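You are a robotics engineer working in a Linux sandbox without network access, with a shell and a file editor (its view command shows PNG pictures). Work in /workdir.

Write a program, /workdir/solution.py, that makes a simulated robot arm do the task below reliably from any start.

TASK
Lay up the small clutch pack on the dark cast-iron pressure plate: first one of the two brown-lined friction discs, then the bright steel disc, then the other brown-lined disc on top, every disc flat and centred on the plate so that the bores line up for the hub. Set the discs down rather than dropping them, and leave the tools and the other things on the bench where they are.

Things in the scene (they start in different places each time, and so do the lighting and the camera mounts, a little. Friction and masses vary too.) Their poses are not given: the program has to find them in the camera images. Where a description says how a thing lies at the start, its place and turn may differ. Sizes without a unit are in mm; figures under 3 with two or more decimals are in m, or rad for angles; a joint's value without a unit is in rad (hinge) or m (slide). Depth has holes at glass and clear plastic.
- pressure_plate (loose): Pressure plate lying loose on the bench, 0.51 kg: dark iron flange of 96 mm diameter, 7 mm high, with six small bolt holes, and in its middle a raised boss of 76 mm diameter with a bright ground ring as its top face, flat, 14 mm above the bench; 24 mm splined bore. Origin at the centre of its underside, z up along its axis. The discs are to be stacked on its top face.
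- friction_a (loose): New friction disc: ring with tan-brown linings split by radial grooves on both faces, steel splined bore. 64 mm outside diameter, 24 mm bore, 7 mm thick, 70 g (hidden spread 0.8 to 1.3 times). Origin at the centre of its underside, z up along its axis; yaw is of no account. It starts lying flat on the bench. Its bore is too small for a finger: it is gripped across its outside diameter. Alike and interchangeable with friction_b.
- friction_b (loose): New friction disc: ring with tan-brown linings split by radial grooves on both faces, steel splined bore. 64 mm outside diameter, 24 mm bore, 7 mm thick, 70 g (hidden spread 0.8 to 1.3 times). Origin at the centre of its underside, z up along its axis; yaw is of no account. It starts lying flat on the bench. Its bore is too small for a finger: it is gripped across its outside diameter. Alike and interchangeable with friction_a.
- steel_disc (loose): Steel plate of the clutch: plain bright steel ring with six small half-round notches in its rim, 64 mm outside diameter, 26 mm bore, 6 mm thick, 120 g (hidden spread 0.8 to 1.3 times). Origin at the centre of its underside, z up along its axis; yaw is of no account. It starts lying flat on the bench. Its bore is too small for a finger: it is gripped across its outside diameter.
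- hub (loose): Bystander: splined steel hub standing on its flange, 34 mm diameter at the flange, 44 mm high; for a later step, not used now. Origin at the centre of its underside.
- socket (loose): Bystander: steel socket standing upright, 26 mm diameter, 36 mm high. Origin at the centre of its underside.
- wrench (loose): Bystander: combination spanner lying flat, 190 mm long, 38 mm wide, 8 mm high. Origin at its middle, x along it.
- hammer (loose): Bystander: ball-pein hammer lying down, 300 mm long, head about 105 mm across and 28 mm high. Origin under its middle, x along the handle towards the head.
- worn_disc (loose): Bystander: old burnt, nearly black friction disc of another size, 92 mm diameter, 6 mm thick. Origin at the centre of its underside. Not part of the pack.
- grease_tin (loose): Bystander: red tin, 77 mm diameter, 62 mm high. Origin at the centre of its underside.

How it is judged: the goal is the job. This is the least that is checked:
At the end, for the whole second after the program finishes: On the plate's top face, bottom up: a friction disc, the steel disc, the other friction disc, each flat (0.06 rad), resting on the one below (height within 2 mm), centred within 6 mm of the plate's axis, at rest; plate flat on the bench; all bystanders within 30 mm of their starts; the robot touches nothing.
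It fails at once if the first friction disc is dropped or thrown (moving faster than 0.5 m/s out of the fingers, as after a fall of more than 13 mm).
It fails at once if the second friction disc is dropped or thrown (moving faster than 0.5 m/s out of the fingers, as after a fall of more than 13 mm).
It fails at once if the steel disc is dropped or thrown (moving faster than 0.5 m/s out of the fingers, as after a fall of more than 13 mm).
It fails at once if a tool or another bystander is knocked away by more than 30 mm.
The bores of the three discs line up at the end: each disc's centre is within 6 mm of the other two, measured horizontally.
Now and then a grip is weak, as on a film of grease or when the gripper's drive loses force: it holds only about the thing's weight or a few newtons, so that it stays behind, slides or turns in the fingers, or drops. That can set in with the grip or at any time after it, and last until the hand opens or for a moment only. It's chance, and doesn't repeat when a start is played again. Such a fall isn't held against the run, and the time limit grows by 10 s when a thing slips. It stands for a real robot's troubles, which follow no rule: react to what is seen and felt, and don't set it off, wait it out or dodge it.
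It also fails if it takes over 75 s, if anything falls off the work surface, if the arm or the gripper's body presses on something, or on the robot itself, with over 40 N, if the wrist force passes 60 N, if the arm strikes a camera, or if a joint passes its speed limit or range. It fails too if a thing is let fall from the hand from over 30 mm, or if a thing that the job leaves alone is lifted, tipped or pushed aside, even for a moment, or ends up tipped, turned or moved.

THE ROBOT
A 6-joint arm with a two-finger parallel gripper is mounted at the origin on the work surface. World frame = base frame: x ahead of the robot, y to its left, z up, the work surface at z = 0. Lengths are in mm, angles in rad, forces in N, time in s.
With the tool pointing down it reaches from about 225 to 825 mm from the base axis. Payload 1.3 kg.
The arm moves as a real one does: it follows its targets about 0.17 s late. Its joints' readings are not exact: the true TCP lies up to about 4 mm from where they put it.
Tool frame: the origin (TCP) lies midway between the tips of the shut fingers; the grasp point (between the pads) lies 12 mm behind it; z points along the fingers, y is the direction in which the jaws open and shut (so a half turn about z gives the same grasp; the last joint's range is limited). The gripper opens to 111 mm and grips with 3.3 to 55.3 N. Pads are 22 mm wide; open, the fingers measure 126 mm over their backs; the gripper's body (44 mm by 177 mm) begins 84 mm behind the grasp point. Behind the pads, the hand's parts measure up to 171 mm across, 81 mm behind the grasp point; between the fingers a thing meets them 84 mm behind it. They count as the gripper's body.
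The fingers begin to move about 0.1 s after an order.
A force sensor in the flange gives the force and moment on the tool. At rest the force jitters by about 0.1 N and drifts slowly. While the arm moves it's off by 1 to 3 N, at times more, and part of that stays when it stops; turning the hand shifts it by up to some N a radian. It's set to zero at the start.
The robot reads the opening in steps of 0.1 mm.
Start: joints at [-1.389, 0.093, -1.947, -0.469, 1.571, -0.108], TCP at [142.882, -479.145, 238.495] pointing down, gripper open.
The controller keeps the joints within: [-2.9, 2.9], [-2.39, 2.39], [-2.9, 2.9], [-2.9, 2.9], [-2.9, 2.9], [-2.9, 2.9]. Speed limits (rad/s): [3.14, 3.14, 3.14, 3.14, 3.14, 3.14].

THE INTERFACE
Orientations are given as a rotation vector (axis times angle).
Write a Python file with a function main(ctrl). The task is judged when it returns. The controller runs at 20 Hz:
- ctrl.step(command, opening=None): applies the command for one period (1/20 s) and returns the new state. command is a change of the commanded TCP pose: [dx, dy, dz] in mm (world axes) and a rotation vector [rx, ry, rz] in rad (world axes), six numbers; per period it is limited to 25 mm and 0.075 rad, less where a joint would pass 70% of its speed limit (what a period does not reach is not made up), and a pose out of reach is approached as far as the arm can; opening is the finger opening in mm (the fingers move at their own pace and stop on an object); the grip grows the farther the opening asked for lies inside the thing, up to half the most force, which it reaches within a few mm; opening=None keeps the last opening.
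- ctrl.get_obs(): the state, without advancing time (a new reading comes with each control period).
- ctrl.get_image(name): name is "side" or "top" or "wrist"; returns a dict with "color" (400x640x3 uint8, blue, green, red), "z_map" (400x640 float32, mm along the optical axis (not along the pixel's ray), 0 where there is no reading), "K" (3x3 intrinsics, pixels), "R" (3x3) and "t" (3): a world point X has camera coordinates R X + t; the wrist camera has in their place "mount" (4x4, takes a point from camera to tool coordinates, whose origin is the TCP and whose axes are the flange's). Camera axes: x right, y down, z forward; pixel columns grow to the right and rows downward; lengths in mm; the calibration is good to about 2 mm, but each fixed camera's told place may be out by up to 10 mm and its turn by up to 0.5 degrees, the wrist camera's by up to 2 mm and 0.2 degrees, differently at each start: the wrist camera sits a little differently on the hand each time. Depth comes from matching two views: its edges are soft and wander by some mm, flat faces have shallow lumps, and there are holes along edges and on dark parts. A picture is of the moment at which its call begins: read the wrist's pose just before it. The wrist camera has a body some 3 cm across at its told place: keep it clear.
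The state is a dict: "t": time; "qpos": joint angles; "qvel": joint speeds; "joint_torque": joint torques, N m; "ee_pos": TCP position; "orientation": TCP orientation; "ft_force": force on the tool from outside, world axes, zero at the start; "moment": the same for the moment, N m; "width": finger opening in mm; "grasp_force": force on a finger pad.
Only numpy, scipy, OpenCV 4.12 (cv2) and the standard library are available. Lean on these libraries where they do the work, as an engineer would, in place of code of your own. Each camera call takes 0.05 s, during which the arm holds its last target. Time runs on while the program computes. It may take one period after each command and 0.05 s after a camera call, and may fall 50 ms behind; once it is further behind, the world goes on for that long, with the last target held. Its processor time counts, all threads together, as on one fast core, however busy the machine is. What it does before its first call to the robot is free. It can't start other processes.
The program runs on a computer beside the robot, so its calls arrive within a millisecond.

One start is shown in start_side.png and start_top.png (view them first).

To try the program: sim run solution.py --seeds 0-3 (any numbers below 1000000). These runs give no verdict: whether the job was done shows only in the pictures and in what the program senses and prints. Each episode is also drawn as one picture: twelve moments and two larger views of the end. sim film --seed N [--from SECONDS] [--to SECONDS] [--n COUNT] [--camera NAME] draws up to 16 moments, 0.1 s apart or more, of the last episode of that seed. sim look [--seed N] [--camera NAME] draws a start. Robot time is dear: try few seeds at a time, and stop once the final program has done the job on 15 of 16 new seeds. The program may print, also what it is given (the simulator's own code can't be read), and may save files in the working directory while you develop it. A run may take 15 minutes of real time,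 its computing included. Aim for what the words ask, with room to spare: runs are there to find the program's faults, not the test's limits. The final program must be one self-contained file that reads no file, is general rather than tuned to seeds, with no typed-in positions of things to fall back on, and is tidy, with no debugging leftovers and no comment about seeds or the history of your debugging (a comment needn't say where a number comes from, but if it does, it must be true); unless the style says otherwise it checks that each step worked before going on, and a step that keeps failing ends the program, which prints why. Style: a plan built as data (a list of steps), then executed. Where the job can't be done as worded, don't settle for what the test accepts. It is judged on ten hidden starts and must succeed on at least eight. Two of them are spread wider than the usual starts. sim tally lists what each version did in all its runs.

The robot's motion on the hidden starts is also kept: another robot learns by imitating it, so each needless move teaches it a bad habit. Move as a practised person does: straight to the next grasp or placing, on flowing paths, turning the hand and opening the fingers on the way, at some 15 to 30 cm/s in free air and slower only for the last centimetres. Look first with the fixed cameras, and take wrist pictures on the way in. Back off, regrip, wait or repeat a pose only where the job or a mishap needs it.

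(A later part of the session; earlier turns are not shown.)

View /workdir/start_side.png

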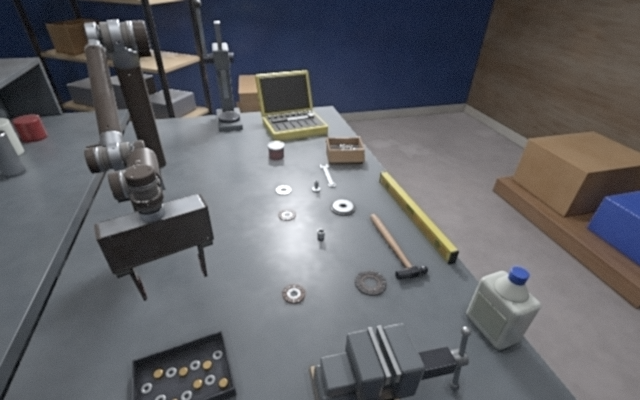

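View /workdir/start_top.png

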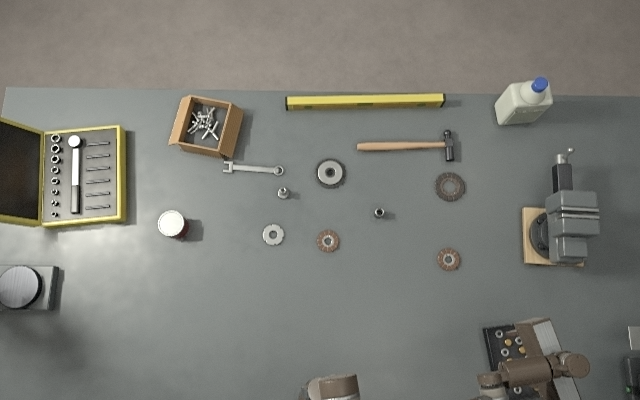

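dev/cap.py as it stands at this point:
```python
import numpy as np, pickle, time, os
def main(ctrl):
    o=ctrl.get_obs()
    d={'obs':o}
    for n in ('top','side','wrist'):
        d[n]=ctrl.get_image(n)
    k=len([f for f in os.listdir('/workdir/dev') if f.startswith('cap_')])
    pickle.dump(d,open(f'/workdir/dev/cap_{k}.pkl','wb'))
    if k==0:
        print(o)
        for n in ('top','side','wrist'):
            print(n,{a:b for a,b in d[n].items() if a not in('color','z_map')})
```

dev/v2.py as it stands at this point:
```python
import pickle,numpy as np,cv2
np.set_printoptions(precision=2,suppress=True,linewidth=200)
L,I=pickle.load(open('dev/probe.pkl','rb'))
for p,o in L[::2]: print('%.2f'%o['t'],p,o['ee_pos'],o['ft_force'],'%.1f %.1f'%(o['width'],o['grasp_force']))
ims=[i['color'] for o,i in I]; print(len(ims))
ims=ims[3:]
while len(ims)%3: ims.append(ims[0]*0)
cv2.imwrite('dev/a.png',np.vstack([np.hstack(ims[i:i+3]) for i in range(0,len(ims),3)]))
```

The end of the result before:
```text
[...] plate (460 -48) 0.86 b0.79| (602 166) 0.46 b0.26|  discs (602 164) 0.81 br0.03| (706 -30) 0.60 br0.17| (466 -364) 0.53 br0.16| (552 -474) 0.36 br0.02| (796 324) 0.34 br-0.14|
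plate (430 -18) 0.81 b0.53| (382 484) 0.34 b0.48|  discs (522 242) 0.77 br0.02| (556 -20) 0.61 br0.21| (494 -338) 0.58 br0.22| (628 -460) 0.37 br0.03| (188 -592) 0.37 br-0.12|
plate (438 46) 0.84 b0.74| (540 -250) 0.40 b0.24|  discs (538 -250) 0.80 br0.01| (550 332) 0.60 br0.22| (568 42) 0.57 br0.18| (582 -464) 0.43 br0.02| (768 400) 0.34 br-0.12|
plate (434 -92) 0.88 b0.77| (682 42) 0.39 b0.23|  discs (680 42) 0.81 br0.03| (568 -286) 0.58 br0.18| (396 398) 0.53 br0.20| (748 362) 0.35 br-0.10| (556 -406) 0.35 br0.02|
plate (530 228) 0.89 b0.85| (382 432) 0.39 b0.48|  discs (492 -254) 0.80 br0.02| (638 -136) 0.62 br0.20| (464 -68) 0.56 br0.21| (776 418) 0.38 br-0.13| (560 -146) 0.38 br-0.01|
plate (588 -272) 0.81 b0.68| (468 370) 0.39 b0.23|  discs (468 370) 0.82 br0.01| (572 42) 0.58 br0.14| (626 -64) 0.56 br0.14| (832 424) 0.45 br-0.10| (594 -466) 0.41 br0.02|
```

```bash
cd /workdir; cat > solution.py <<'E'
"""Lay up a clutch pack (friction, steel, friction) on the pressure plate.

The top camera finds the parts roughly; wrist depth pictures taken on the way in
line the hand up. The job is a list of steps. A step that goes wrong raises a
Mishap naming the steps that put it right. Lengths in mm, angles in rad.
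"""
from collections import Counter, deque, namedtuple
from dataclasses import dataclass
from functools import cached_property

import cv2
import numpy as np
from scipy import ndimage
from scipy.spatial import cKDTree
from scipy.spatial.transform import Rotation

# The parts
LAYUP = ("friction", "steel", "friction")
THICKNESS = {"friction": 7.0, "steel": 6.0}
DISC_RADIUS, BORE_RADIUS = 32.0, 13.0
FLANGE_RADIUS, BOSS_RADIUS, BOSS_HEIGHT = 48.0, 38.0, 14.0
BROWN = 0.1                 # log(red / blue) by which a lining exceeds the bench

# The robot
START_TCP = np.array([142.882, -479.145, 238.495])
PERIOD = 0.05
MAX_SHIFT, MAX_TURN = 24.0, 0.07    # per period
PAD_HALF_WIDTH, FINGER_THICKNESS = 11.0, 9.0
OPEN, SHUT = 80.0, 50.0
MAX_WRIST_TURN = 2.3        # of the hand away from pointing radially outwards
MAX_TILT = 0.65

# Motion
SPEED, CREEP, ACCELERATION, TURN_RATE = 260.0, 18.0, 700.0, 1.0
CREEP_LENGTH = 4.0
TRAVEL_HEIGHT = 70.0        # clears the stack, the hub, the socket and the tools
CORNER_RISE, CORNER_RUN = 45.0, 80.0
LOOK_AT = (200.0, 110.0, 55.0, 25.0)    # path left when a wrist picture is taken
TIP_GAP = 1.5               # fingertips above the underside of a gripped disc
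TOUCH_FORCE, BUMP_FORCE, FIRM_GRIP = 3.0, 10.0, 12.0

# Checks
CENTRED, FLAT, SEATED = 3.0, 0.045, 1.8
MAX_MISHAPS = 5             # per disc

UP = np.array([0.0, 0.0, 1.0])

Face = namedtuple("Face", "centre normal")
Pose = namedtuple("Pose", "pos rot")
Step = namedtuple("Step", "action disc")


@dataclass(eq=False)
class Disc:
    kind: str
    seat: float             # height above the bench of its underside in the pack
    face: Face              # its upper face, as last seen lying
    home: np.ndarray        # where that face was at the start
    laid: bool = False

    @property
    def thickness(self):
        return THICKNESS[self.kind]


class Mishap(Exception):
    """A step went wrong: run `remedy`, then take up the plan at disc `resume`."""

    def __init__(self, why, resume, *remedy):
        super().__init__(why)
        self.resume, self.remedy = resume, list(remedy)


class Abort(Exception):
    """The job cannot go on."""


# ---------------------------------------------------------------- geometry

def length(v):
    return np.linalg.norm(v, axis=-1)


def clipped(v, limit):
    return v * min(1.0, limit / max(length(v), 1e-9))


def tilt(normal):
    return np.arccos(np.clip(normal[2], -1.0, 1.0))


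def leaning(normal):
    """The shortest rotation from the vertical towards `normal`, as far as the hand may tilt."""
    axis = np.cross(UP, normal)
    return Rotation.from_rotvec(axis / max(length(axis), 1e-9) * min(tilt(normal), MAX_TILT))


def pointing_down(yaw):
    return Rotation.from_euler("xz", [np.pi, yaw])


def yaw_of(rot):
    x, y, _ = rot.apply([1.0, 0.0, 0.0])
    return np.arctan2(y, x)


def wrapped(angle):
    return (angle + np.pi) % (2 * np.pi) - np.pi


def annulus(inner, outer, cell=1.0, reach=None):
    """An anti-aliased ring on a square grid, and the polar angle of each cell."""
    n = int((reach or outer) / cell) + 1
    y, x = np.mgrid[-n:n + 1, -n:n + 1].astype(np.float32)
    r = np.hypot(x, y)
    ring = np.clip(r - inner / cell + 0.5, 0, 1) * np.clip(outer / cell - r + 0.5, 0, 1)
    return ring, np.arctan2(y, x)


# -------------------------------------------------------------- perception

class Picture:
    """A colour and depth picture from a camera with pose (axes, origin) in the world."""

    def __init__(self, image, axes, origin):
        self.colour, self.K = image["color"], image["K"]
        self.axes, self.origin = axes, origin
        self.depth = cv2.medianBlur(image["z_map"], 3)
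        self.depth[self.depth <= 0] = np.nan

    def cloud(self, stride):
        rows, cols = self.depth.shape
        v, u = np.mgrid[0:rows:stride, 0:cols:stride]
        z = self.depth[::stride, ::stride]
        rays = np.stack([u * z, v * z, z], -1)[np.isfinite(z)]
        return rays @ (self.axes @ np.linalg.inv(self.K)).T + self.origin

    def project(self, points):
        p = (points - self.origin) @ (self.axes @ self.K.T)
        return (p[..., :2] / p[..., 2:]).astype(np.float32), p[..., 2]

    def log_colour(self, points):
        pixels, _ = self.project(points)
        colour = cv2.remap(self.colour, pixels, None, cv2.INTER_CUBIC,
                           borderMode=cv2.BORDER_REPLICATE)
        return np.log(colour.astype(np.float32) + 10)


class TopView(Picture):
    """The top camera's picture, redrawn as a map of the bench within the arm's reach."""

    CELL = 2.0

    def __init__(self, image):
        super().__init__(image, image["R"].T, -image["R"].T @ image["t"])
        x, y = np.mgrid[150:850:self.CELL, -650:650:self.CELL]
        self.grid = np.stack([x, y, np.full_like(x, THICKNESS["friction"])], -1)
        colour = self.log_colour(self.grid)
        self.grey, self.red = colour.mean(2), colour[..., 2] - colour[..., 0]
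        gx, gy = cv2.Sobel(colour, -1, 1, 0) / 8, cv2.Sobel(colour, -1, 0, 1) / 8
        energy = (gx * gx + gy * gy).mean(2)
        # Edge direction as a doubled angle, so that it holds for either sign of contrast.
        self.edge = [e.mean(2) / (energy + 0.02 ** 2) for e in (gx * gx - gy * gy, 2 * gx * gy)]

        points = self.cloud(1)
        points = points[(points[:, 0] > x.min()) & (np.abs(points[:, 1]) < y.max())]
        points[:, 2] -= np.median(points[np.abs(points[:, 2]) < 30, 2])
        raised = points[(points[:, 2] > 16) & (points[:, 2] < 200)]
        self.clutter = np.vstack([raised, self.grid[energy > 0.045 ** 2]])
        tall = raised[raised[:, 2] > 45, :2]
        self.free = length(self.grid[..., :2]) < 825
        cells = np.rint((tall - self.grid[0, 0, :2]) / self.CELL).astype(int)
        covered = np.zeros_like(self.free)
        covered[tuple(np.minimum(cells, np.array(covered.shape) - 1).T)] = True
        self.free &= ~ndimage.maximum_filter(covered, 9)

    def mean(self, field, inner, outer):
        ring, _ = annulus(inner, outer, self.CELL)
        return cv2.filter2D(field, -1, ring / ring.sum())

    def rim(self, radius):
        """How well the edges round each cell follow a circle of this radius, 0 to 1."""
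        ring, angle = annulus(radius - 2, radius + 2, self.CELL)
        score = sum(cv2.filter2D(edge, -1, ring * wave(2 * angle) / ring.sum())
                    for edge, wave in zip(self.edge, (np.cos, np.sin)))
        return np.clip(score, 0, 1)

    @cached_property
    def scores(self):
        large = self.rim(FLANGE_RADIUS - 1)
        disc = np.sqrt(self.rim(DISC_RADIUS) * self.rim(BORE_RADIUS)) - 0.4 * large
        brown = self.mean(self.red, 20, 29) - self.mean(self.red, 36, 42)
        bright = self.mean(self.grey, 21, 34) - self.mean(self.grey, 41, 46)
        plate = (large + self.rim(BOSS_RADIUS) + self.rim(15)) / 3 * np.clip(bright / 0.3, 0, 1)
        return {"plate": plate, "friction": disc + 1.5 * brown, "steel": disc - np.abs(brown)}

    def claim(self, centre):
        self.free &= length(self.grid[..., :2] - centre[:2]) > 25

    def take(self, kind):
        """The best match for `kind` among the places not yet claimed, or None."""
        score = self.scores[kind] * self.free
        best = np.unravel_index(score.argmax(), score.shape)
        if score[best] < 0.3:
            return None
        self.claim(self.grid[best])
        return self.grid[best].copy()


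class WristView(Picture):
    """A wrist picture, with heights counted from the bench that it shows."""

    def __init__(self, image, hand):
        mount = image["mount"]
        super().__init__(image, hand.rot.as_matrix() @ mount[:3, :3],
                         hand.pos + hand.rot.apply(mount[:3, 3]))
        points = self.cloud(8)
        low = points[np.abs(points[:, 2]) < 12]
        nearest = np.argsort(length(low - hand.pos))[:len(low) // 2]
        self.bench = np.median(low[nearest, 2]) if len(nearest) else 0.0
        self.origin = self.origin - self.bench * UP
        self.hand = Pose(hand.pos - self.bench * UP, hand.rot)

    def in_hand(self, points):
        return self.hand.rot.inv().apply(points - self.hand.pos)

    @cached_property
    def raised(self):
        """The points of all that stands above the bench, without the hand."""
        points = self.cloud(2)
        points = points[points[:, 2] > 3]
        x, y, z = self.in_hand(points).T
        return points[(z > 3) | (z > -40) & ((np.abs(y) < 24) | (np.abs(x) > 16))]

    def plane_grid(self, face, reach):
        """A 1 mm grid in the plane of `face`, and the two directions that span it."""
        first = np.cross([0.0, 1.0, 0.0], face.normal)
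        first /= length(first)
        axes = np.array([first, np.cross(face.normal, first)])
        cells = np.mgrid[-reach:reach + 1, -reach:reach + 1].transpose(1, 2, 0)
        return face.centre + cells @ axes, axes

    def relief(self, face, reach):
        """How far what is seen through each grid cell lies above the plane of `face`."""
        grid, axes = self.plane_grid(face, reach)
        pixels, expected = self.project(grid)
        seen = cv2.remap(self.depth, pixels, None, cv2.INTER_LINEAR, borderValue=np.nan)
        return (1 - seen / expected) * ((self.origin - face.centre) @ face.normal), axes

    def fit(self, guess, radius, slack):
        """The round face of this radius within `slack` of the guess, or None."""
        rim = (annulus(radius - 4, radius)[0], annulus(radius, radius + 4)[0])
        margin = (len(rim[1]) - len(rim[0])) // 2
        kernel = np.pad(rim[0], margin) / rim[0].sum() - rim[1] / rim[1].sum()
        half = len(kernel) // 2
        height, axes = self.relief(guess, half + slack)
        on_face = height[np.abs(height) < 3]
        if on_face.size < 150:
            return None
        level = np.median(on_face)
        height -= level
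        hidden = ndimage.maximum_filter(height > 3, 5) | np.isnan(height)
        solid = np.where(hidden, 0, np.clip(height + 2.2, -1, 1)).astype(np.float32)
        votes = cv2.matchTemplate(solid, kernel, cv2.TM_CCORR)
        i, j = np.unravel_index(votes.argmax(), votes.shape)
        if not (0 < i < 2 * slack and 0 < j < 2 * slack):
            return None
        window = np.s_[i:i + len(kernel), j:j + len(kernel)]
        visible = (np.abs(kernel) * ~hidden[window]).sum() / 2
        if visible < 0.25 or votes[i, j] / 2 < 0.62 * visible:
            return None

        top = (annulus(17, radius - 3, reach=radius + 4)[0] > 0.5) & ~hidden[window]
        flat = top & (np.abs(height[window]) < 2.5)
        if flat.sum() < max(60, 0.8 * top.sum()):
            return None
        cells = np.argwhere(flat) - half
        *slope, rise = np.linalg.lstsq(np.c_[cells, np.ones(len(cells))],
                                       height[window][flat], rcond=None)[0]
        if flat.sum() < 1200:       # too little in sight to tell the slope
            slope, rise = np.zeros(2), np.median(height[window][flat])
        between = [(c - a) / (2 * (2 * b - a - c) + 1e-9)
                   for a, b, c in (votes[i - 1:i + 2, j], votes[i, j - 1:j + 2])]
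        centre = guess.centre + (np.array([i, j]) - slack + between) @ axes
        ray = (self.origin - centre) / ((self.origin - centre) @ guess.normal)
        normal = guess.normal - np.array(slope) @ axes
        return Face(centre + (level + rise) * ray, normal / length(normal))

    def kind(self, face):
        colour = self.log_colour(self.plane_grid(face, 30)[0])
        lining = annulus(21, 28, reach=29)[0] > 0.5
        whole = np.log(np.median(self.colour[::8, ::8], axis=(0, 1)) + 10)
        red = np.median((colour[..., 2] - colour[..., 0])[lining]) - (whole[2] - whole[0])
        return "friction" if red > BROWN else "steel"

    def discs_near(self, point, reach):
        """Yield the upper faces of discs at any height and tilt, nearest to `point` first."""
        points = self.raised[length(self.raised[:, :2] - point[:2]) < reach]
        points = points[points[:, 2] < max(point[2] + 30, 80)]
        tree = cKDTree(points)
        seeds = points[np.unique(points // 8, axis=0, return_index=True)[1]]
        tried = []
        for seed in seeds[np.argsort(length(seeds - point))]:
            if any(length(seed - f.centre) < 16 for f in tried):
                continue
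            patch = points[tree.query_ball_point(seed, 7)]
            if len(patch) < 15:
                continue
            spread, axes = np.linalg.eigh(np.cov(patch.T))
            normal = axes[:, 0] * np.sign(axes[:, 0] @ (self.origin - seed))
            if spread[0] > 0.45 or spread[1] < 6 or normal[2] < 0.3:
                continue
            tried.append(Face(patch.mean(0), normal))
            face = self.fit(tried[-1], DISC_RADIUS, 32)
            face = face and self.fit(face, DISC_RADIUS, 5)
            if face:
                yield face


# ------------------------------------------------------------------ motion

def arc_path(start, goal, height):
    """Points up from `start`, across at `height` and straight down to `goal`, corners rounded."""
    over_start, over_goal = np.r_[start[:2], max(height, start[2])], np.r_[goal[:2], height]
    run = (over_goal - over_start) / 2
    run = clipped(run, CORNER_RUN)
    rise = min(CORNER_RISE, over_start[2] - start[2]) * UP
    fall = min(CORNER_RISE, height - goal[2]) * UP
    t = np.linspace(0, 1, 25)[:, None]
    corners = [(1 - t) ** 2 * a + 2 * t * (1 - t) * b + t ** 2 * c
               for a, b, c in ((over_start - rise, over_start, over_start + run),
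                               (over_goal - run, over_goal, over_goal - fall))]
    return np.vstack([start, *corners, goal])


class Trajectory:
    """A path timed within the speed limits, with the hand turning along its high part."""

    def __init__(self, corners, turn, creep):
        along = np.r_[0, np.cumsum(length(np.diff(corners, axis=0)))]
        total = max(along[-1], 1e-3)
        s = np.linspace(0, total, int(total) + 5)
        ds = s[1]
        self.points = np.stack([np.interp(s, along, c) for c in corners.T], -1)
        self.left = total - s
        z = self.points[:, 2]
        high = z >= min(z.max() - 15, max(z[-1] + 40, TRAVEL_HEIGHT - 15))
        share = np.cumsum(high) / high.sum()
        self.turned = share * share * (3 - 2 * share)

        smooth = ndimage.gaussian_filter1d(np.gradient(self.points, ds, axis=0), 4, axis=0)
        bend = length(np.gradient(smooth, ds, axis=0))
        speed = np.minimum(SPEED, np.sqrt(1.3 * ACCELERATION / (bend + 1e-9)))
        speed = np.minimum(speed, TURN_RATE / (turn * np.gradient(self.turned, ds) + 1e-9))
        speed[(self.left <= creep) | (s == 0)] = CREEP
        gain = 2 * ACCELERATION * s
        squared = np.minimum.accumulate(speed ** 2 - gain) + gain
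        gain = ACCELERATION * self.left     # braking is half as brisk
        squared = np.minimum.accumulate((squared - gain)[::-1])[::-1] + gain
        speed = np.sqrt(squared)
        self.times = np.r_[0, np.cumsum(2 * ds / (speed[1:] + speed[:-1]))]

    def at(self, t):
        """Position, share of the turn made and path left at time t."""
        *pos, turned, left = (np.interp(t, self.times, v)
                              for v in (*self.points.T, self.turned, self.left))
        return np.array(pos), turned, left


class Arm:
    """Keeps the commanded pose and the recent forces, and follows trajectories."""

    def __init__(self, ctrl):
        self.ctrl = ctrl
        self.obs = ctrl.get_obs()
        self.target = Pose(START_TCP, pointing_down(self.obs["qpos"][0] - self.obs["qpos"][5]))
        self.goal = self.target
        self.opening = None
        self.forces = deque([self.obs["ft_force"]] * 10, maxlen=10)
        self.camera_shift = np.zeros(3)
        self.bench = 0.0

    @property
    def pose(self):
        return Pose(self.obs["ee_pos"], Rotation.from_rotvec(self.obs["orientation"]))

    @property
    def push(self):
        """The force that has just come up, free of the sensor's drift."""
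        return self.forces[-1] - np.median(list(self.forces)[:6], axis=0)

    def step(self, pose=None):
        pose = pose or self.target
        shift = clipped(pose.pos - self.target.pos, MAX_SHIFT)
        turn = clipped((pose.rot * self.target.rot.inv()).as_rotvec(), MAX_TURN)
        self.target = Pose(self.target.pos + shift, Rotation.from_rotvec(turn) * self.target.rot)
        self.obs = self.ctrl.step(np.r_[shift, turn], self.opening)
        self.forces.append(self.obs["ft_force"])

    def wait(self, done, seconds):
        for _ in range(round(seconds / PERIOD)):
            if done():
                return True
            self.step()
        return done()

    def open(self):
        self.opening = OPEN
        return self.wait(lambda: self.obs["width"] > OPEN - 5, 1.5)

    def ease_off(self, by):
        """Stop pressing: hold the height reached, plus `by`."""
        self.step(Pose(np.r_[self.target.pos[:2], self.pose.pos[2] + by], self.target.rot))

    def look(self):
        self.obs = self.ctrl.get_obs()
        image = dict(self.ctrl.get_image("wrist"))
        image["mount"] = image["mount"].copy()
        image["mount"][:3, 3] += self.camera_shift
        view = WristView(image, self.pose)
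        self.bench = view.bench
        return view

    def centre_camera(self):
        """Correct the wrist camera's sideways place so that the pads lie evenly about the TCP."""
        view = self.look()
        x, y, z = view.in_hand(view.cloud(1)).T
        pads = (np.abs(x) < 6) & (z > -45) & (z < -10)
        faces = [y[pads & (np.abs(y - side * self.obs["width"] / 2) < 5)] for side in (-1, 1)]
        if min(map(len, faces)) > 20:
            self.camera_shift[1] -= np.mean([np.median(face) for face in faces])

    def follow(self, corners, rot, creep=0.0):
        """Move along a path, yielding the path left after each period.

        The caller may change `self.goal` on the way; the change is blended in.
        """
        first = self.target.rot
        self.goal = planned = Pose(corners[-1], rot)
        turn = (rot * first.inv()).as_rotvec()
        path = Trajectory(corners, length(turn), creep)
        shift, twist = np.zeros(3), np.zeros(3)
        clock, before = 0.0, self.obs["t"] - PERIOD
        while True:
            now = self.ctrl.get_obs()["t"]
            clock, before = clock + min(now - before, 2 * PERIOD), now
            pos, turned, left = path.at(clock)
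            shift += clipped(0.4 * (self.goal.pos - planned.pos - shift), 5.0)
            twist += clipped(0.4 * ((self.goal.rot * rot.inv()).as_rotvec() - twist), 0.04)
            self.step(Pose(pos + shift,
                           Rotation.from_rotvec(twist) * Rotation.from_rotvec(turned * turn) * first))
            yield left
            late = clock - path.times[-1]
            if late > 0 and length(self.pose.pos - self.goal.pos) < 0.8 or late > 1.5:
                return
            if late > 0.5 and length(self.obs["qvel"]) < 0.003:
                self.target = Pose(self.pose.pos, self.target.rot)   # make up lost motion

    def go(self, pos, rot=None):
        for _ in self.follow(np.array([self.target.pos, pos]), rot or self.target.rot):
            pass

    def rise_to(self, height):
        if self.target.pos[2] < height:
            self.go(np.r_[self.target.pos[:2], height])


# ----------------------------------------------------------------- the job

class Job:
    """What is known about the bench, and the steps of the plan."""

    def __init__(self, ctrl):
        self.ctrl, self.arm = ctrl, Arm(ctrl)
        top = TopView(ctrl.get_image("top"))
        self.arm.centre_camera()
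        found = {kind: [] for kind in ("plate", *LAYUP)}
        for kind in ("plate", "friction", "friction", "steel"):
            centre = top.take(kind)
            if centre is None:
                raise Abort(f"the top camera does not show every {kind} part")
            found[kind].append(centre)
        self.boss = Face(np.r_[found["plate"][0][:2], BOSS_HEIGHT], UP)
        # The first disc is fetched from the start pose, the last one from the plate.
        found["friction"].sort(key=lambda c: length(c - START_TCP) - length(c - self.boss.centre))
        self.discs, seat = [], BOSS_HEIGHT
        for kind in LAYUP:
            centre = np.r_[found[kind].pop(0)[:2], THICKNESS[kind]]
            self.discs.append(Disc(kind, seat, Face(centre, UP), centre))
            seat += THICKNESS[kind]
        self.clutter = top.clutter
        self.map_aligned = False
        self.tip_error = None       # true less seen height of the bench, once it has been felt
        self.held = None            # the gripped disc's upper face, in tool coordinates

    # Shared by the steps

    def align_map(self, error):
        """Shift all that the top camera saw by its error at the first wrist sighting."""
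        if self.map_aligned:
            return
        self.map_aligned = True
        shift = np.r_[error[:2], 0.0]
        self.clutter = self.clutter + shift
        self.boss = Face(self.boss.centre + shift, UP)
        for disc in self.discs:
            disc.face = Face(disc.face.centre + shift, UP)
            disc.home = disc.home + shift

    def hand_turn(self, face, tip_height, radius):
        """The least turn of the hand that gives the open fingers room beside `face`."""
        away = length(self.clutter[:, :2] - face.centre[:2])
        near = self.clutter[away < 110]
        near = near[(near[:, 2] > 30) | (away[away < 110] > radius + 5)
                    | (near[:, 2] > face.centre[2] + radius * np.sin(tilt(face.normal)) + 3)]
        lean = leaning(face.normal if tilt(face.normal) > FLAT else UP)
        tips = face.centre + (tip_height - face.centre[2]) * UP
        outwards = np.arctan2(face.centre[1], face.centre[0])
        now = wrapped(yaw_of(self.arm.target.rot) - outwards)

        def cost(turn):
            rot = lean * pointing_down(outwards + turn)
            x, y, z = rot.inv().apply(np.vstack([near, [0, 0, 100]]) - tips).T
            gap = np.hypot(np.maximum(np.abs(x) - PAD_HALF_WIDTH, 0),
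                           np.maximum(np.abs(y) - OPEN / 2 - FINGER_THICKNESS, 0))
            gap = np.sort(np.where(z < 0, gap, 100))[:4].mean()
            slope = abs(rot.apply([0.0, 1.0, 0.0])[2])
            return (abs(turn - now) + 0.25 * turn ** 2
                    + 0.015 * max(18 - gap, 0) ** 2 + 15 * slope)

        turns = np.r_[np.clip(now, -MAX_WRIST_TURN, MAX_WRIST_TURN), np.linspace(-1.7, 1.7, 21)]
        return pointing_down(outwards + min(turns, key=cost))

    def approach(self, goal, creep):
        """Arc over the things in between and come down on `goal`.

        Yields the path left, and a wrist picture when one is due.
        """
        start = self.arm.target.pos
        line = goal.pos[:2] - start[:2]
        offset = self.clutter[:, :2] - start[:2]
        share = np.clip(offset @ line / max(line @ line, 1.0), 0, 1)
        passed = self.clutter[length(offset - share[:, None] * line) < 65, 2]
        tallest = np.sort(np.r_[np.zeros(10), passed])[-10]
        height = max(TRAVEL_HEIGHT, tallest + 25, goal.pos[2] + CORNER_RISE + 10)
        if length(line) < 10 and (goal.rot * self.arm.target.rot.inv()).magnitude() < 0.1:
            height = max(start[2], goal.pos[2] + 12)
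        due = list(LOOK_AT)
        for left in self.arm.follow(arc_path(start, goal.pos, height), goal.rot, creep):
            view = None
            if due and left < due[0]:
                due = [mark for mark in due if mark <= left]
                view = self.arm.look()
            yield left, view

    def below(self, disc):
        index = self.discs.index(disc)
        return self.discs[index - 1] if index else None

    def is_seated(self, disc, face):
        return (length(face.centre[:2] - self.boss.centre[:2]) < CENTRED
                and tilt(face.normal) < FLAT
                and abs(face.centre[2] - disc.seat - disc.thickness) < SEATED)

    def sight_plate(self, view):
        face = view.fit(self.boss, BOSS_RADIUS, 28)
        if face:
            self.boss = Face(face.centre, UP)
        return face is not None

    def sight_held(self, view):
        guess = Face(view.hand.pos + view.hand.rot.apply(self.held.centre),
                     view.hand.rot.apply(self.held.normal))
        face = view.fit(guess, DISC_RADIUS, 12)
        if not face and self.arm.obs["grasp_force"] > 0:
            face = next((f for f in view.discs_near(guess.centre, 40)
                         if length(f.centre - guess.centre) < 20), None)
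        if face:
            self.held = Face(view.in_hand(face.centre), view.hand.rot.inv().apply(face.normal))
        return face is not None

    def set_down(self, disc, seat, upright, inspect):
        """Carry the held disc to `seat()`, lower it until it rests there and let go.

        `inspect(view, left)` is shown each wrist picture taken on the way.
        """
        arm = self.arm

        def goal():
            normal = upright.apply(self.held.normal)
            rot = leaning(normal if tilt(normal) > FLAT else UP).inv() * upright
            top = seat() + (disc.thickness + arm.bench - 1.2) * UP
            return Pose(top - rot.apply(self.held.centre), rot)

        for left, view in self.approach(goal(), CREEP_LENGTH):
            unseen = view and not self.sight_held(view)
            if arm.obs["grasp_force"] < 0.3 and (unseen or arm.obs["width"] < SHUT + 8):
                disc.face = Face(np.r_[arm.pose.pos[:2], disc.thickness], UP)
                raise Mishap("it slipped from the fingers", disc, Step(Job.find, disc))
            if view:
                inspect(view, left)
                arm.goal = goal()
            above = arm.pose.pos[2] - arm.goal.pos[2]
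            if left < 10 and above < 8 and arm.push[2] > (TOUCH_FORCE if above < 4 else 6):
                break
            if length(arm.push) > BUMP_FORCE:
                arm.rise_to(arm.target.pos[2] + 30)
                raise Mishap("it met something on the way", disc)
        arm.ease_off(0.0)
        if not arm.open():
            raise Abort("the fingers do not open")
        self.held = None
        disc.face = Face(seat() + disc.thickness * UP, UP)

    # The steps

    def pick(self, disc):
        """Come down round the disc and grip it across its rim."""
        if disc.laid or self.held:
            return
        arm = self.arm
        arm.opening = OPEN
        feel = self.tip_error is None and disc.face.centre[2] < disc.thickness + 1.5
        gap = -3.0 if feel else TIP_GAP + (self.tip_error or 0.0)
        upright = self.hand_turn(disc.face, disc.face.centre[2] - disc.thickness + TIP_GAP,
                                 DISC_RADIUS)

        def goal():
            normal = disc.face.normal if tilt(disc.face.normal) > FLAT else UP
            tips = disc.face.centre + (gap - disc.thickness) * normal
            return Pose(tips + arm.bench * UP, leaning(normal) * upright)

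        seen = False
        for left, view in self.approach(goal(), CREEP_LENGTH + 2 * feel):
            face = view and view.fit(disc.face, DISC_RADIUS, 10 if seen else 30)
            if face and (seen or view.kind(face) == disc.kind):
                self.align_map(face.centre - disc.face.centre)
                disc.face, seen = face, True
                arm.goal = goal()
            if view and left < LOOK_AT[-1] and not seen:
                raise Mishap("it is not where it was seen", disc, Step(Job.find, disc))
            above = arm.pose.pos[2] - arm.goal.pos[2] + gap
            if left < 10 and above < 3.5 and (arm.push[2] > TOUCH_FORCE
                                              or arm.obs["grasp_force"] > 0.5):
                self.tip_error = above
                arm.ease_off(TIP_GAP)
                break
            if length(arm.push) > BUMP_FORCE:
                arm.rise_to(arm.target.pos[2] + 30)
                raise Mishap("the fingers met something", disc, Step(Job.find, disc))

        arm.opening = SHUT
        firm = arm.wait(lambda: arm.obs["grasp_force"] > FIRM_GRIP
                        and arm.obs["width"] < 2 * DISC_RADIUS + 2, 0.8)
        if not firm or arm.obs["width"] < 2 * DISC_RADIUS - 5:
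            raise Mishap("the grip is not firm", disc, Step(Job.find, disc))
        self.held = Face(np.array([0.0, 0.0, TIP_GAP - disc.thickness]), -UP)
        own = length(self.clutter[:, :2] - disc.face.centre[:2]) < DISC_RADIUS + 6
        self.clutter = self.clutter[~own | (self.clutter[:, 2] > disc.face.centre[2] + 20)]

    def lay(self, disc):
        """Set the held disc down on the pack, on the plate's axis."""
        if disc.laid:
            return
        under = self.below(disc)
        seen = Counter()

        def seat():
            return self.boss.centre + (disc.seat - BOSS_HEIGHT) * UP

        def inspect(view, left):
            plate = self.sight_plate(view)
            seen["plate"] += plate
            face = plate and under and view.fit(Face(seat(), UP), DISC_RADIUS, 10)
            seen["pack"] += bool(face and self.is_seated(under, face))
            if left < LOOK_AT[-1] and not seen["plate"]:
                raise Mishap("the plate is not where it was seen", disc)
            if left < LOOK_AT[-1] and under and not seen["pack"]:
                under.laid = False
                raise Mishap("the disc below has shifted", under,
                             Step(Job.put_back, disc), Step(Job.find, under))

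        self.set_down(disc, seat, self.hand_turn(self.boss, disc.seat + TIP_GAP, FLANGE_RADIUS),
                      inspect)

    def check(self, disc):
        """See that the disc lies flat and centred at its height in the pack."""
        view = self.arm.look()
        self.sight_plate(view)
        face = view.fit(disc.face, DISC_RADIUS, 12)
        disc.laid = bool(face and self.is_seated(disc, face))
        if not disc.laid:
            raise Mishap("it does not lie true on the pack", disc, Step(Job.find, disc))
        disc.face = face

    def withdraw(self, disc):
        self.arm.rise_to(disc.seat + 55)

    def put_back(self, disc):
        """Free the hand by returning the held disc to where it started."""
        upright = self.hand_turn(Face(disc.home, UP), TIP_GAP, DISC_RADIUS)
        self.set_down(disc, lambda: disc.home - disc.thickness * UP, upright, lambda *_: None)

    def find(self, disc):
        """Look for a disc that has gone astray: from here, from higher up, then from the top."""
        arm = self.arm
        arm.open()
        self.held = None
        others = [other.face.centre for other in self.discs if other is not disc]

        def spot(reach):
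            previous = None
            for _ in range(8):      # two pictures must agree: the disc may still be moving
                view = arm.look()
                face = next((f for f in view.discs_near(disc.face.centre, reach)
                             if view.kind(f) == disc.kind
                             and all(length(f.centre - c) > 8 for c in others)), None)
                if face is None and previous is False:
                    return False
                if face and previous and length(face.centre - previous.centre) < 1:
                    self.note_found(disc, face, view)
                    return True
                previous = face or False
                arm.step()
            return False

        if spot(110):
            return
        arm.rise_to(170.0)
        if spot(300):
            return
        arm.go(START_TCP, pointing_down(np.arctan2(START_TCP[1], START_TCP[0])))
        top = TopView(self.ctrl.get_image("top"))
        for centre in others:
            top.claim(centre)
        centre = top.take(disc.kind)
        if centre is not None:
            disc.face = Face(centre, UP)
            arm.go(centre + 130 * UP, pointing_down(np.arctan2(centre[1], centre[0])))
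            if spot(150):
                return
        raise Abort(f"the {disc.kind} disc cannot be found")

    def note_found(self, disc, face, view):
        """Record a disc's new place, and what lies round it."""
        self.map_aligned = True
        disc.face = face
        if length(face.centre[:2] - self.boss.centre[:2]) < 10 and self.sight_plate(view):
            under = self.below(disc)
            disc.laid = self.is_seated(disc, face) and (not under or under.laid)
        near = view.raised[length(view.raised[:, :2] - face.centre[:2]) < 110]
        near = near[np.unique(near // 2, axis=0, return_index=True)[1]]
        distances, _ = cKDTree(near).query(near, k=6)
        stale = length(self.clutter[:, :2] - face.centre[:2]) < 70
        self.clutter = np.vstack([self.clutter[~stale | (self.clutter[:, 2] > 30)],
                                  near[distances[:, -1] < 4]])


def make_plan(discs):
    steps = [Step(action, disc) for disc in discs for action in (Job.pick, Job.lay, Job.check)]
    return steps + [Step(Job.withdraw, discs[-1]), Step(Job.check, discs[-1])]


def execute(job, plan):
    todo, mishaps = deque(plan), Counter()
    while todo:
        action, disc = todo.popleft()
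        try:
            action(job, disc)
        except Mishap as mishap:
            report = f"{action.__name__}, disc {job.discs.index(disc) + 1} ({disc.kind}): {mishap}"
            mishaps[disc] += 1
            if mishaps[disc] > MAX_MISHAPS:
                raise Abort(f"too many mishaps; the last at {report}") from mishap
            print(f"Retrying after {report}")
            todo = deque(mishap.remedy + plan[plan.index(Step(Job.pick, mishap.resume)):])


def main(ctrl):
    try:
        job = Job(ctrl)
        execute(job, make_plan(job.discs))
    except Abort as why:
        print(f"Stopped: {why}")
    else:
        print("The pack is laid up.")
E
cat > dev/off.py <<'E'
import sys;sys.path.insert(0,'.')
from solution import *
import pickle,time
np.set_printoptions(precision=2,suppress=True,linewidth=200)
for k in range(8):
    t0=time.process_time();t=TopView(pickle.load(open(f'dev/cap_{k}.pkl','rb'))['top']);s=''
    for kind in ('plate','friction','friction','steel'):
        m=(t.scores[kind]*t.free).max();s+=f' {kind} {t.take(kind)[:2]} {m:.2f}'
    print(s,'next',np.array([(t.scores[k]*t.free).max() for k in t.scores]),len(t.clutter),'%.2f'%(time.process_time()-t0))
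    if k==0:
        im=np.zeros((700,1300,3),'u1');c=t.clutter;c=c[np.argsort(c[:,2])]
        for p in c: cv2.circle(im,(int(650-p[1]),int(850-p[0])),1,(255,255,255) if p[2]<8 else (0,int(min(255,p[2]*3)),255),-1)
        cv2.imwrite('dev/c.png',im)
L,I=pickle.load(open('dev/probe.pkl','rb'))
for k,(o,im) in enumerate(I):
    t0=time.process_time()
    v=WristView(im,Pose(o['ee_pos'],Rotation.from_rotvec(o['orientation'])))
    if k<14: f=v.fit(Face(np.array([588,-216,7.]),UP),32,30)
    else: f=v.fit(Face(np.array([422,142,14.]),UP),38,30)
    h=v.fit(Face(v.hand.pos+5*UP,UP),32,12) if k>12 else None
    t1=time.process_time()
    print(k,'%.2f'%v.bench,f and (f.centre,f.normal*57,v.kind(f)),h and (v.in_hand(h.centre),v.hand.rot.inv().apply(h.normal)*57),'%.0f ms'%(1000*(t1-t0)))
    if k in(4,7,13,14,25):
        print('   search',[(f.centre.round(1).tolist(),v.kind(f)) for f in v.discs_near(o['ee_pos']*[1,1,0],300)],'%.0f ms'%(1000*(time.process_time()-t1)))
E
OMP_NUM_THREADS=1 python dev/off.py
```

View /workdir/dev/c.png

```text
 plate [422. 142.] 0.82 friction [452. 344.] 0.91 friction [ 586. -216.] 0.88 steel [668.  74.] 0.73 next [0.22 0.45 0.28] 38208 0.56
 plate [398. 318.] 0.79 friction [ 472. -300.] 0.90 friction [652.  50.] 0.87 steel [506.  56.] 0.34 next [0.22 0.39 0.27] 38064 0.50
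 plate [668. -20.] 0.84 friction [ 516. -392.] 0.91 friction [486. 404.] 0.88 steel [540.  84.] 0.79 next [0.22 0.42 0.28] 39970 0.47
 plate [460. -48.] 0.81 friction [426. 332.] 0.92 friction [ 454. -250.] 0.85 steel [680.  36.] 0.73 next [0.23 0.42 0.33] 35342 0.49
 plate [536. 262.] 0.81 friction [504.  28.] 0.94 friction [ 492. -136.] 0.88 steel [708.  38.] 0.76 next [0.24 0.37 0.28] 33590 0.48
 plate [574. -44.] 0.87 friction [632.  84.] 0.90 friction [ 384. -304.] 0.82 steel [568. 232.] 0.68 next [0.23 0.43 0.25] 34578 0.49
 plate [654. -92.] 0.84 friction [ 460. -222.] 0.93 friction [592. 396.] 0.85 steel [540.  76.] 0.38 next [0.25 0.43 0.27] 35936 0.50
 plate [576. 334.] 0.87 friction [650.  22.] 0.83 friction [552.  88.] 0.77 steel [ 576. -282.] 0.33 next [0.19 0.49 0.25] 30981 0.47
0 2.17 (array([ 581.54, -218.1 ,    6.18]), array([ 0.,  0., 57.]), 'friction') None 12 ms
1 2.14 (array([ 582.4 , -216.71,    6.35]), array([ 0.,  0., 57.]), 'friction') None 10 ms
2 2.07 (array([ 582.45, -216.15,    6.64]), array([ 0.14,  0.12, 57.  ]), 'friction') None 10 ms
3 1.99 (array([ 583.08, -215.69,    6.88]), array([-0.35,  0.4 , 57.  ]), 'friction') None 10 ms
4 2.06 (array([ 583.72, -215.54,    6.81]), array([-0.36,  0.21, 57.  ]), 'friction') None 10 ms
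   search [([583.6, -215.5, 6.8], 'friction'), ([583.6, -215.5, 6.8], 'friction'), ([583.6, -215.6, 6.8], 'friction'), ([583.6, -215.6, 6.8], 'friction'), ([583.6, -215.5, 6.8], 'friction')] 234 ms
5 2.20 (array([ 583.73, -215.25,    6.68]), array([-0.36, -0.16, 57.  ]), 'friction') None 10 ms
6 2.30 (array([ 583.77, -215.05,    6.57]), array([-0.45,  0.2 , 57.  ]), 'friction') None 9 ms
7 2.32 (array([ 583.76, -215.16,    6.55]), array([-0.32,  0.13, 57.  ]), 'friction') None 9 ms
   search [([583.7, -215.9, 1.3], 'friction'), ([583.0, -215.2, 1.5], 'friction'), ([598.6, -446.3, 2.4], 'steel'), ([668.2, 71.0, 5.8], 'steel'), ([668.2, 70.9, 5.8], 'steel'), ([668.2, 71.0, 5.8], 'steel')] 498 ms
8 2.34 (array([ 583.76, -215.14,    6.54]), array([-0.35,  0.2 , 57.  ]), 'friction') None 10 ms
9 2.34 (array([ 583.83, -215.27,    6.49]), array([-0.27,  0.09, 57.  ]), 'friction') None 10 ms
10 2.34 (array([ 583.61, -215.16,    6.55]), array([-0.2,  0.1, 57. ]), 'friction') None 10 ms
11 2.33 (array([ 583.69, -214.9 ,    6.55]), array([-0.07,  0.05, 57.  ]), 'friction') None 10 ms
12 2.31 (array([ 583.73, -215.27,    6.59]), array([-0.23,  0.09, 57.  ]), 'friction') None 10 ms
13 2.35 (array([ 581.02, -216.2 ,    7.3 ]), array([ 0.1 , -0.15, 57.  ]), 'friction') (array([-3.48,  1.97, -6.88]), array([  1.53,   0.16, -56.98])) 16 ms
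   search [([581.2, -216.5, 2.0], 'friction'), ([583.0, -214.7, 1.7], 'friction'), ([581.0, -216.7, 5.2], 'friction')] 263 ms
14 2.34 None (array([-3.1 ,  2.27, -6.87]), array([  1.35,  -0.07, -56.98])) 13 ms
   search [] 304 ms
15 2.34 None (array([-2.97,  2.38, -6.85]), array([  1.32,  -0.02, -56.98])) 12 ms
16 2.29 None (array([-3.3 ,  2.07, -6.88]), array([  1.37,   0.08, -56.98])) 12 ms
17 2.18 None (array([-3.36,  2.21, -6.91]), array([  1.34,  -0.04, -56.98])) 12 ms
18 2.07 None (array([-3.46,  1.53, -6.92]), array([  1.34,   0.08, -56.98])) 15 ms
19 1.96 (array([421.28, 138.35,  13.71]), array([-0.11,  0.01, 57.  ]), 'steel') (array([-3.12,  1.82, -6.93]), array([  1.33,   0.12, -56.98])) 16 ms
20 1.94 (array([421.57, 139.14,  13.76]), array([-0.14, -0.  , 57.  ]), 'steel') (array([-3.36,  1.84, -6.95]), array([  1.31,   0.2 , -56.98])) 16 ms
21 1.82 (array([421.48, 139.02,  13.86]), array([-0.24, -0.13, 57.  ]), 'steel') (array([-3.15,  1.95, -6.96]), array([  1.36,   0.16, -56.98])) 16 ms
22 1.83 (array([421.31, 139.35,  13.85]), array([-0.23, -0.07, 57.  ]), 'steel') (array([-3.12,  2.31, -6.94]), array([  1.26,  -0.09, -56.99])) 16 ms
23 1.82 (array([421.57, 138.96,  13.83]), array([-0.26, -0.07, 57.  ]), 'steel') (array([-2.95,  2.27, -6.96]), array([  1.28,   0.03, -56.99])) 17 ms
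24 1.75 (array([421.71, 139.3 ,  13.91]), array([ 0.,  0., 57.]), 'steel') (array([-3.1 ,  2.14, -6.94]), array([  1.29,   0.04, -56.99])) 16 ms
25 1.77 (array([419.23, 144.9 ,  13.97]), array([ 0.,  0., 57.]), 'friction') None 13 ms
   search [([422.5, 138.4, 13.2], 'friction'), ([417.8, 138.2, 19.2], 'friction'), ([419.0, 138.6, 20.5], 'friction'), ([419.0, 138.5, 20.5], 'friction'), ([449.6, 339.1, 6.9], 'friction'), ([449.5, 339.0, 6.9], 'friction')] 403 ms
```

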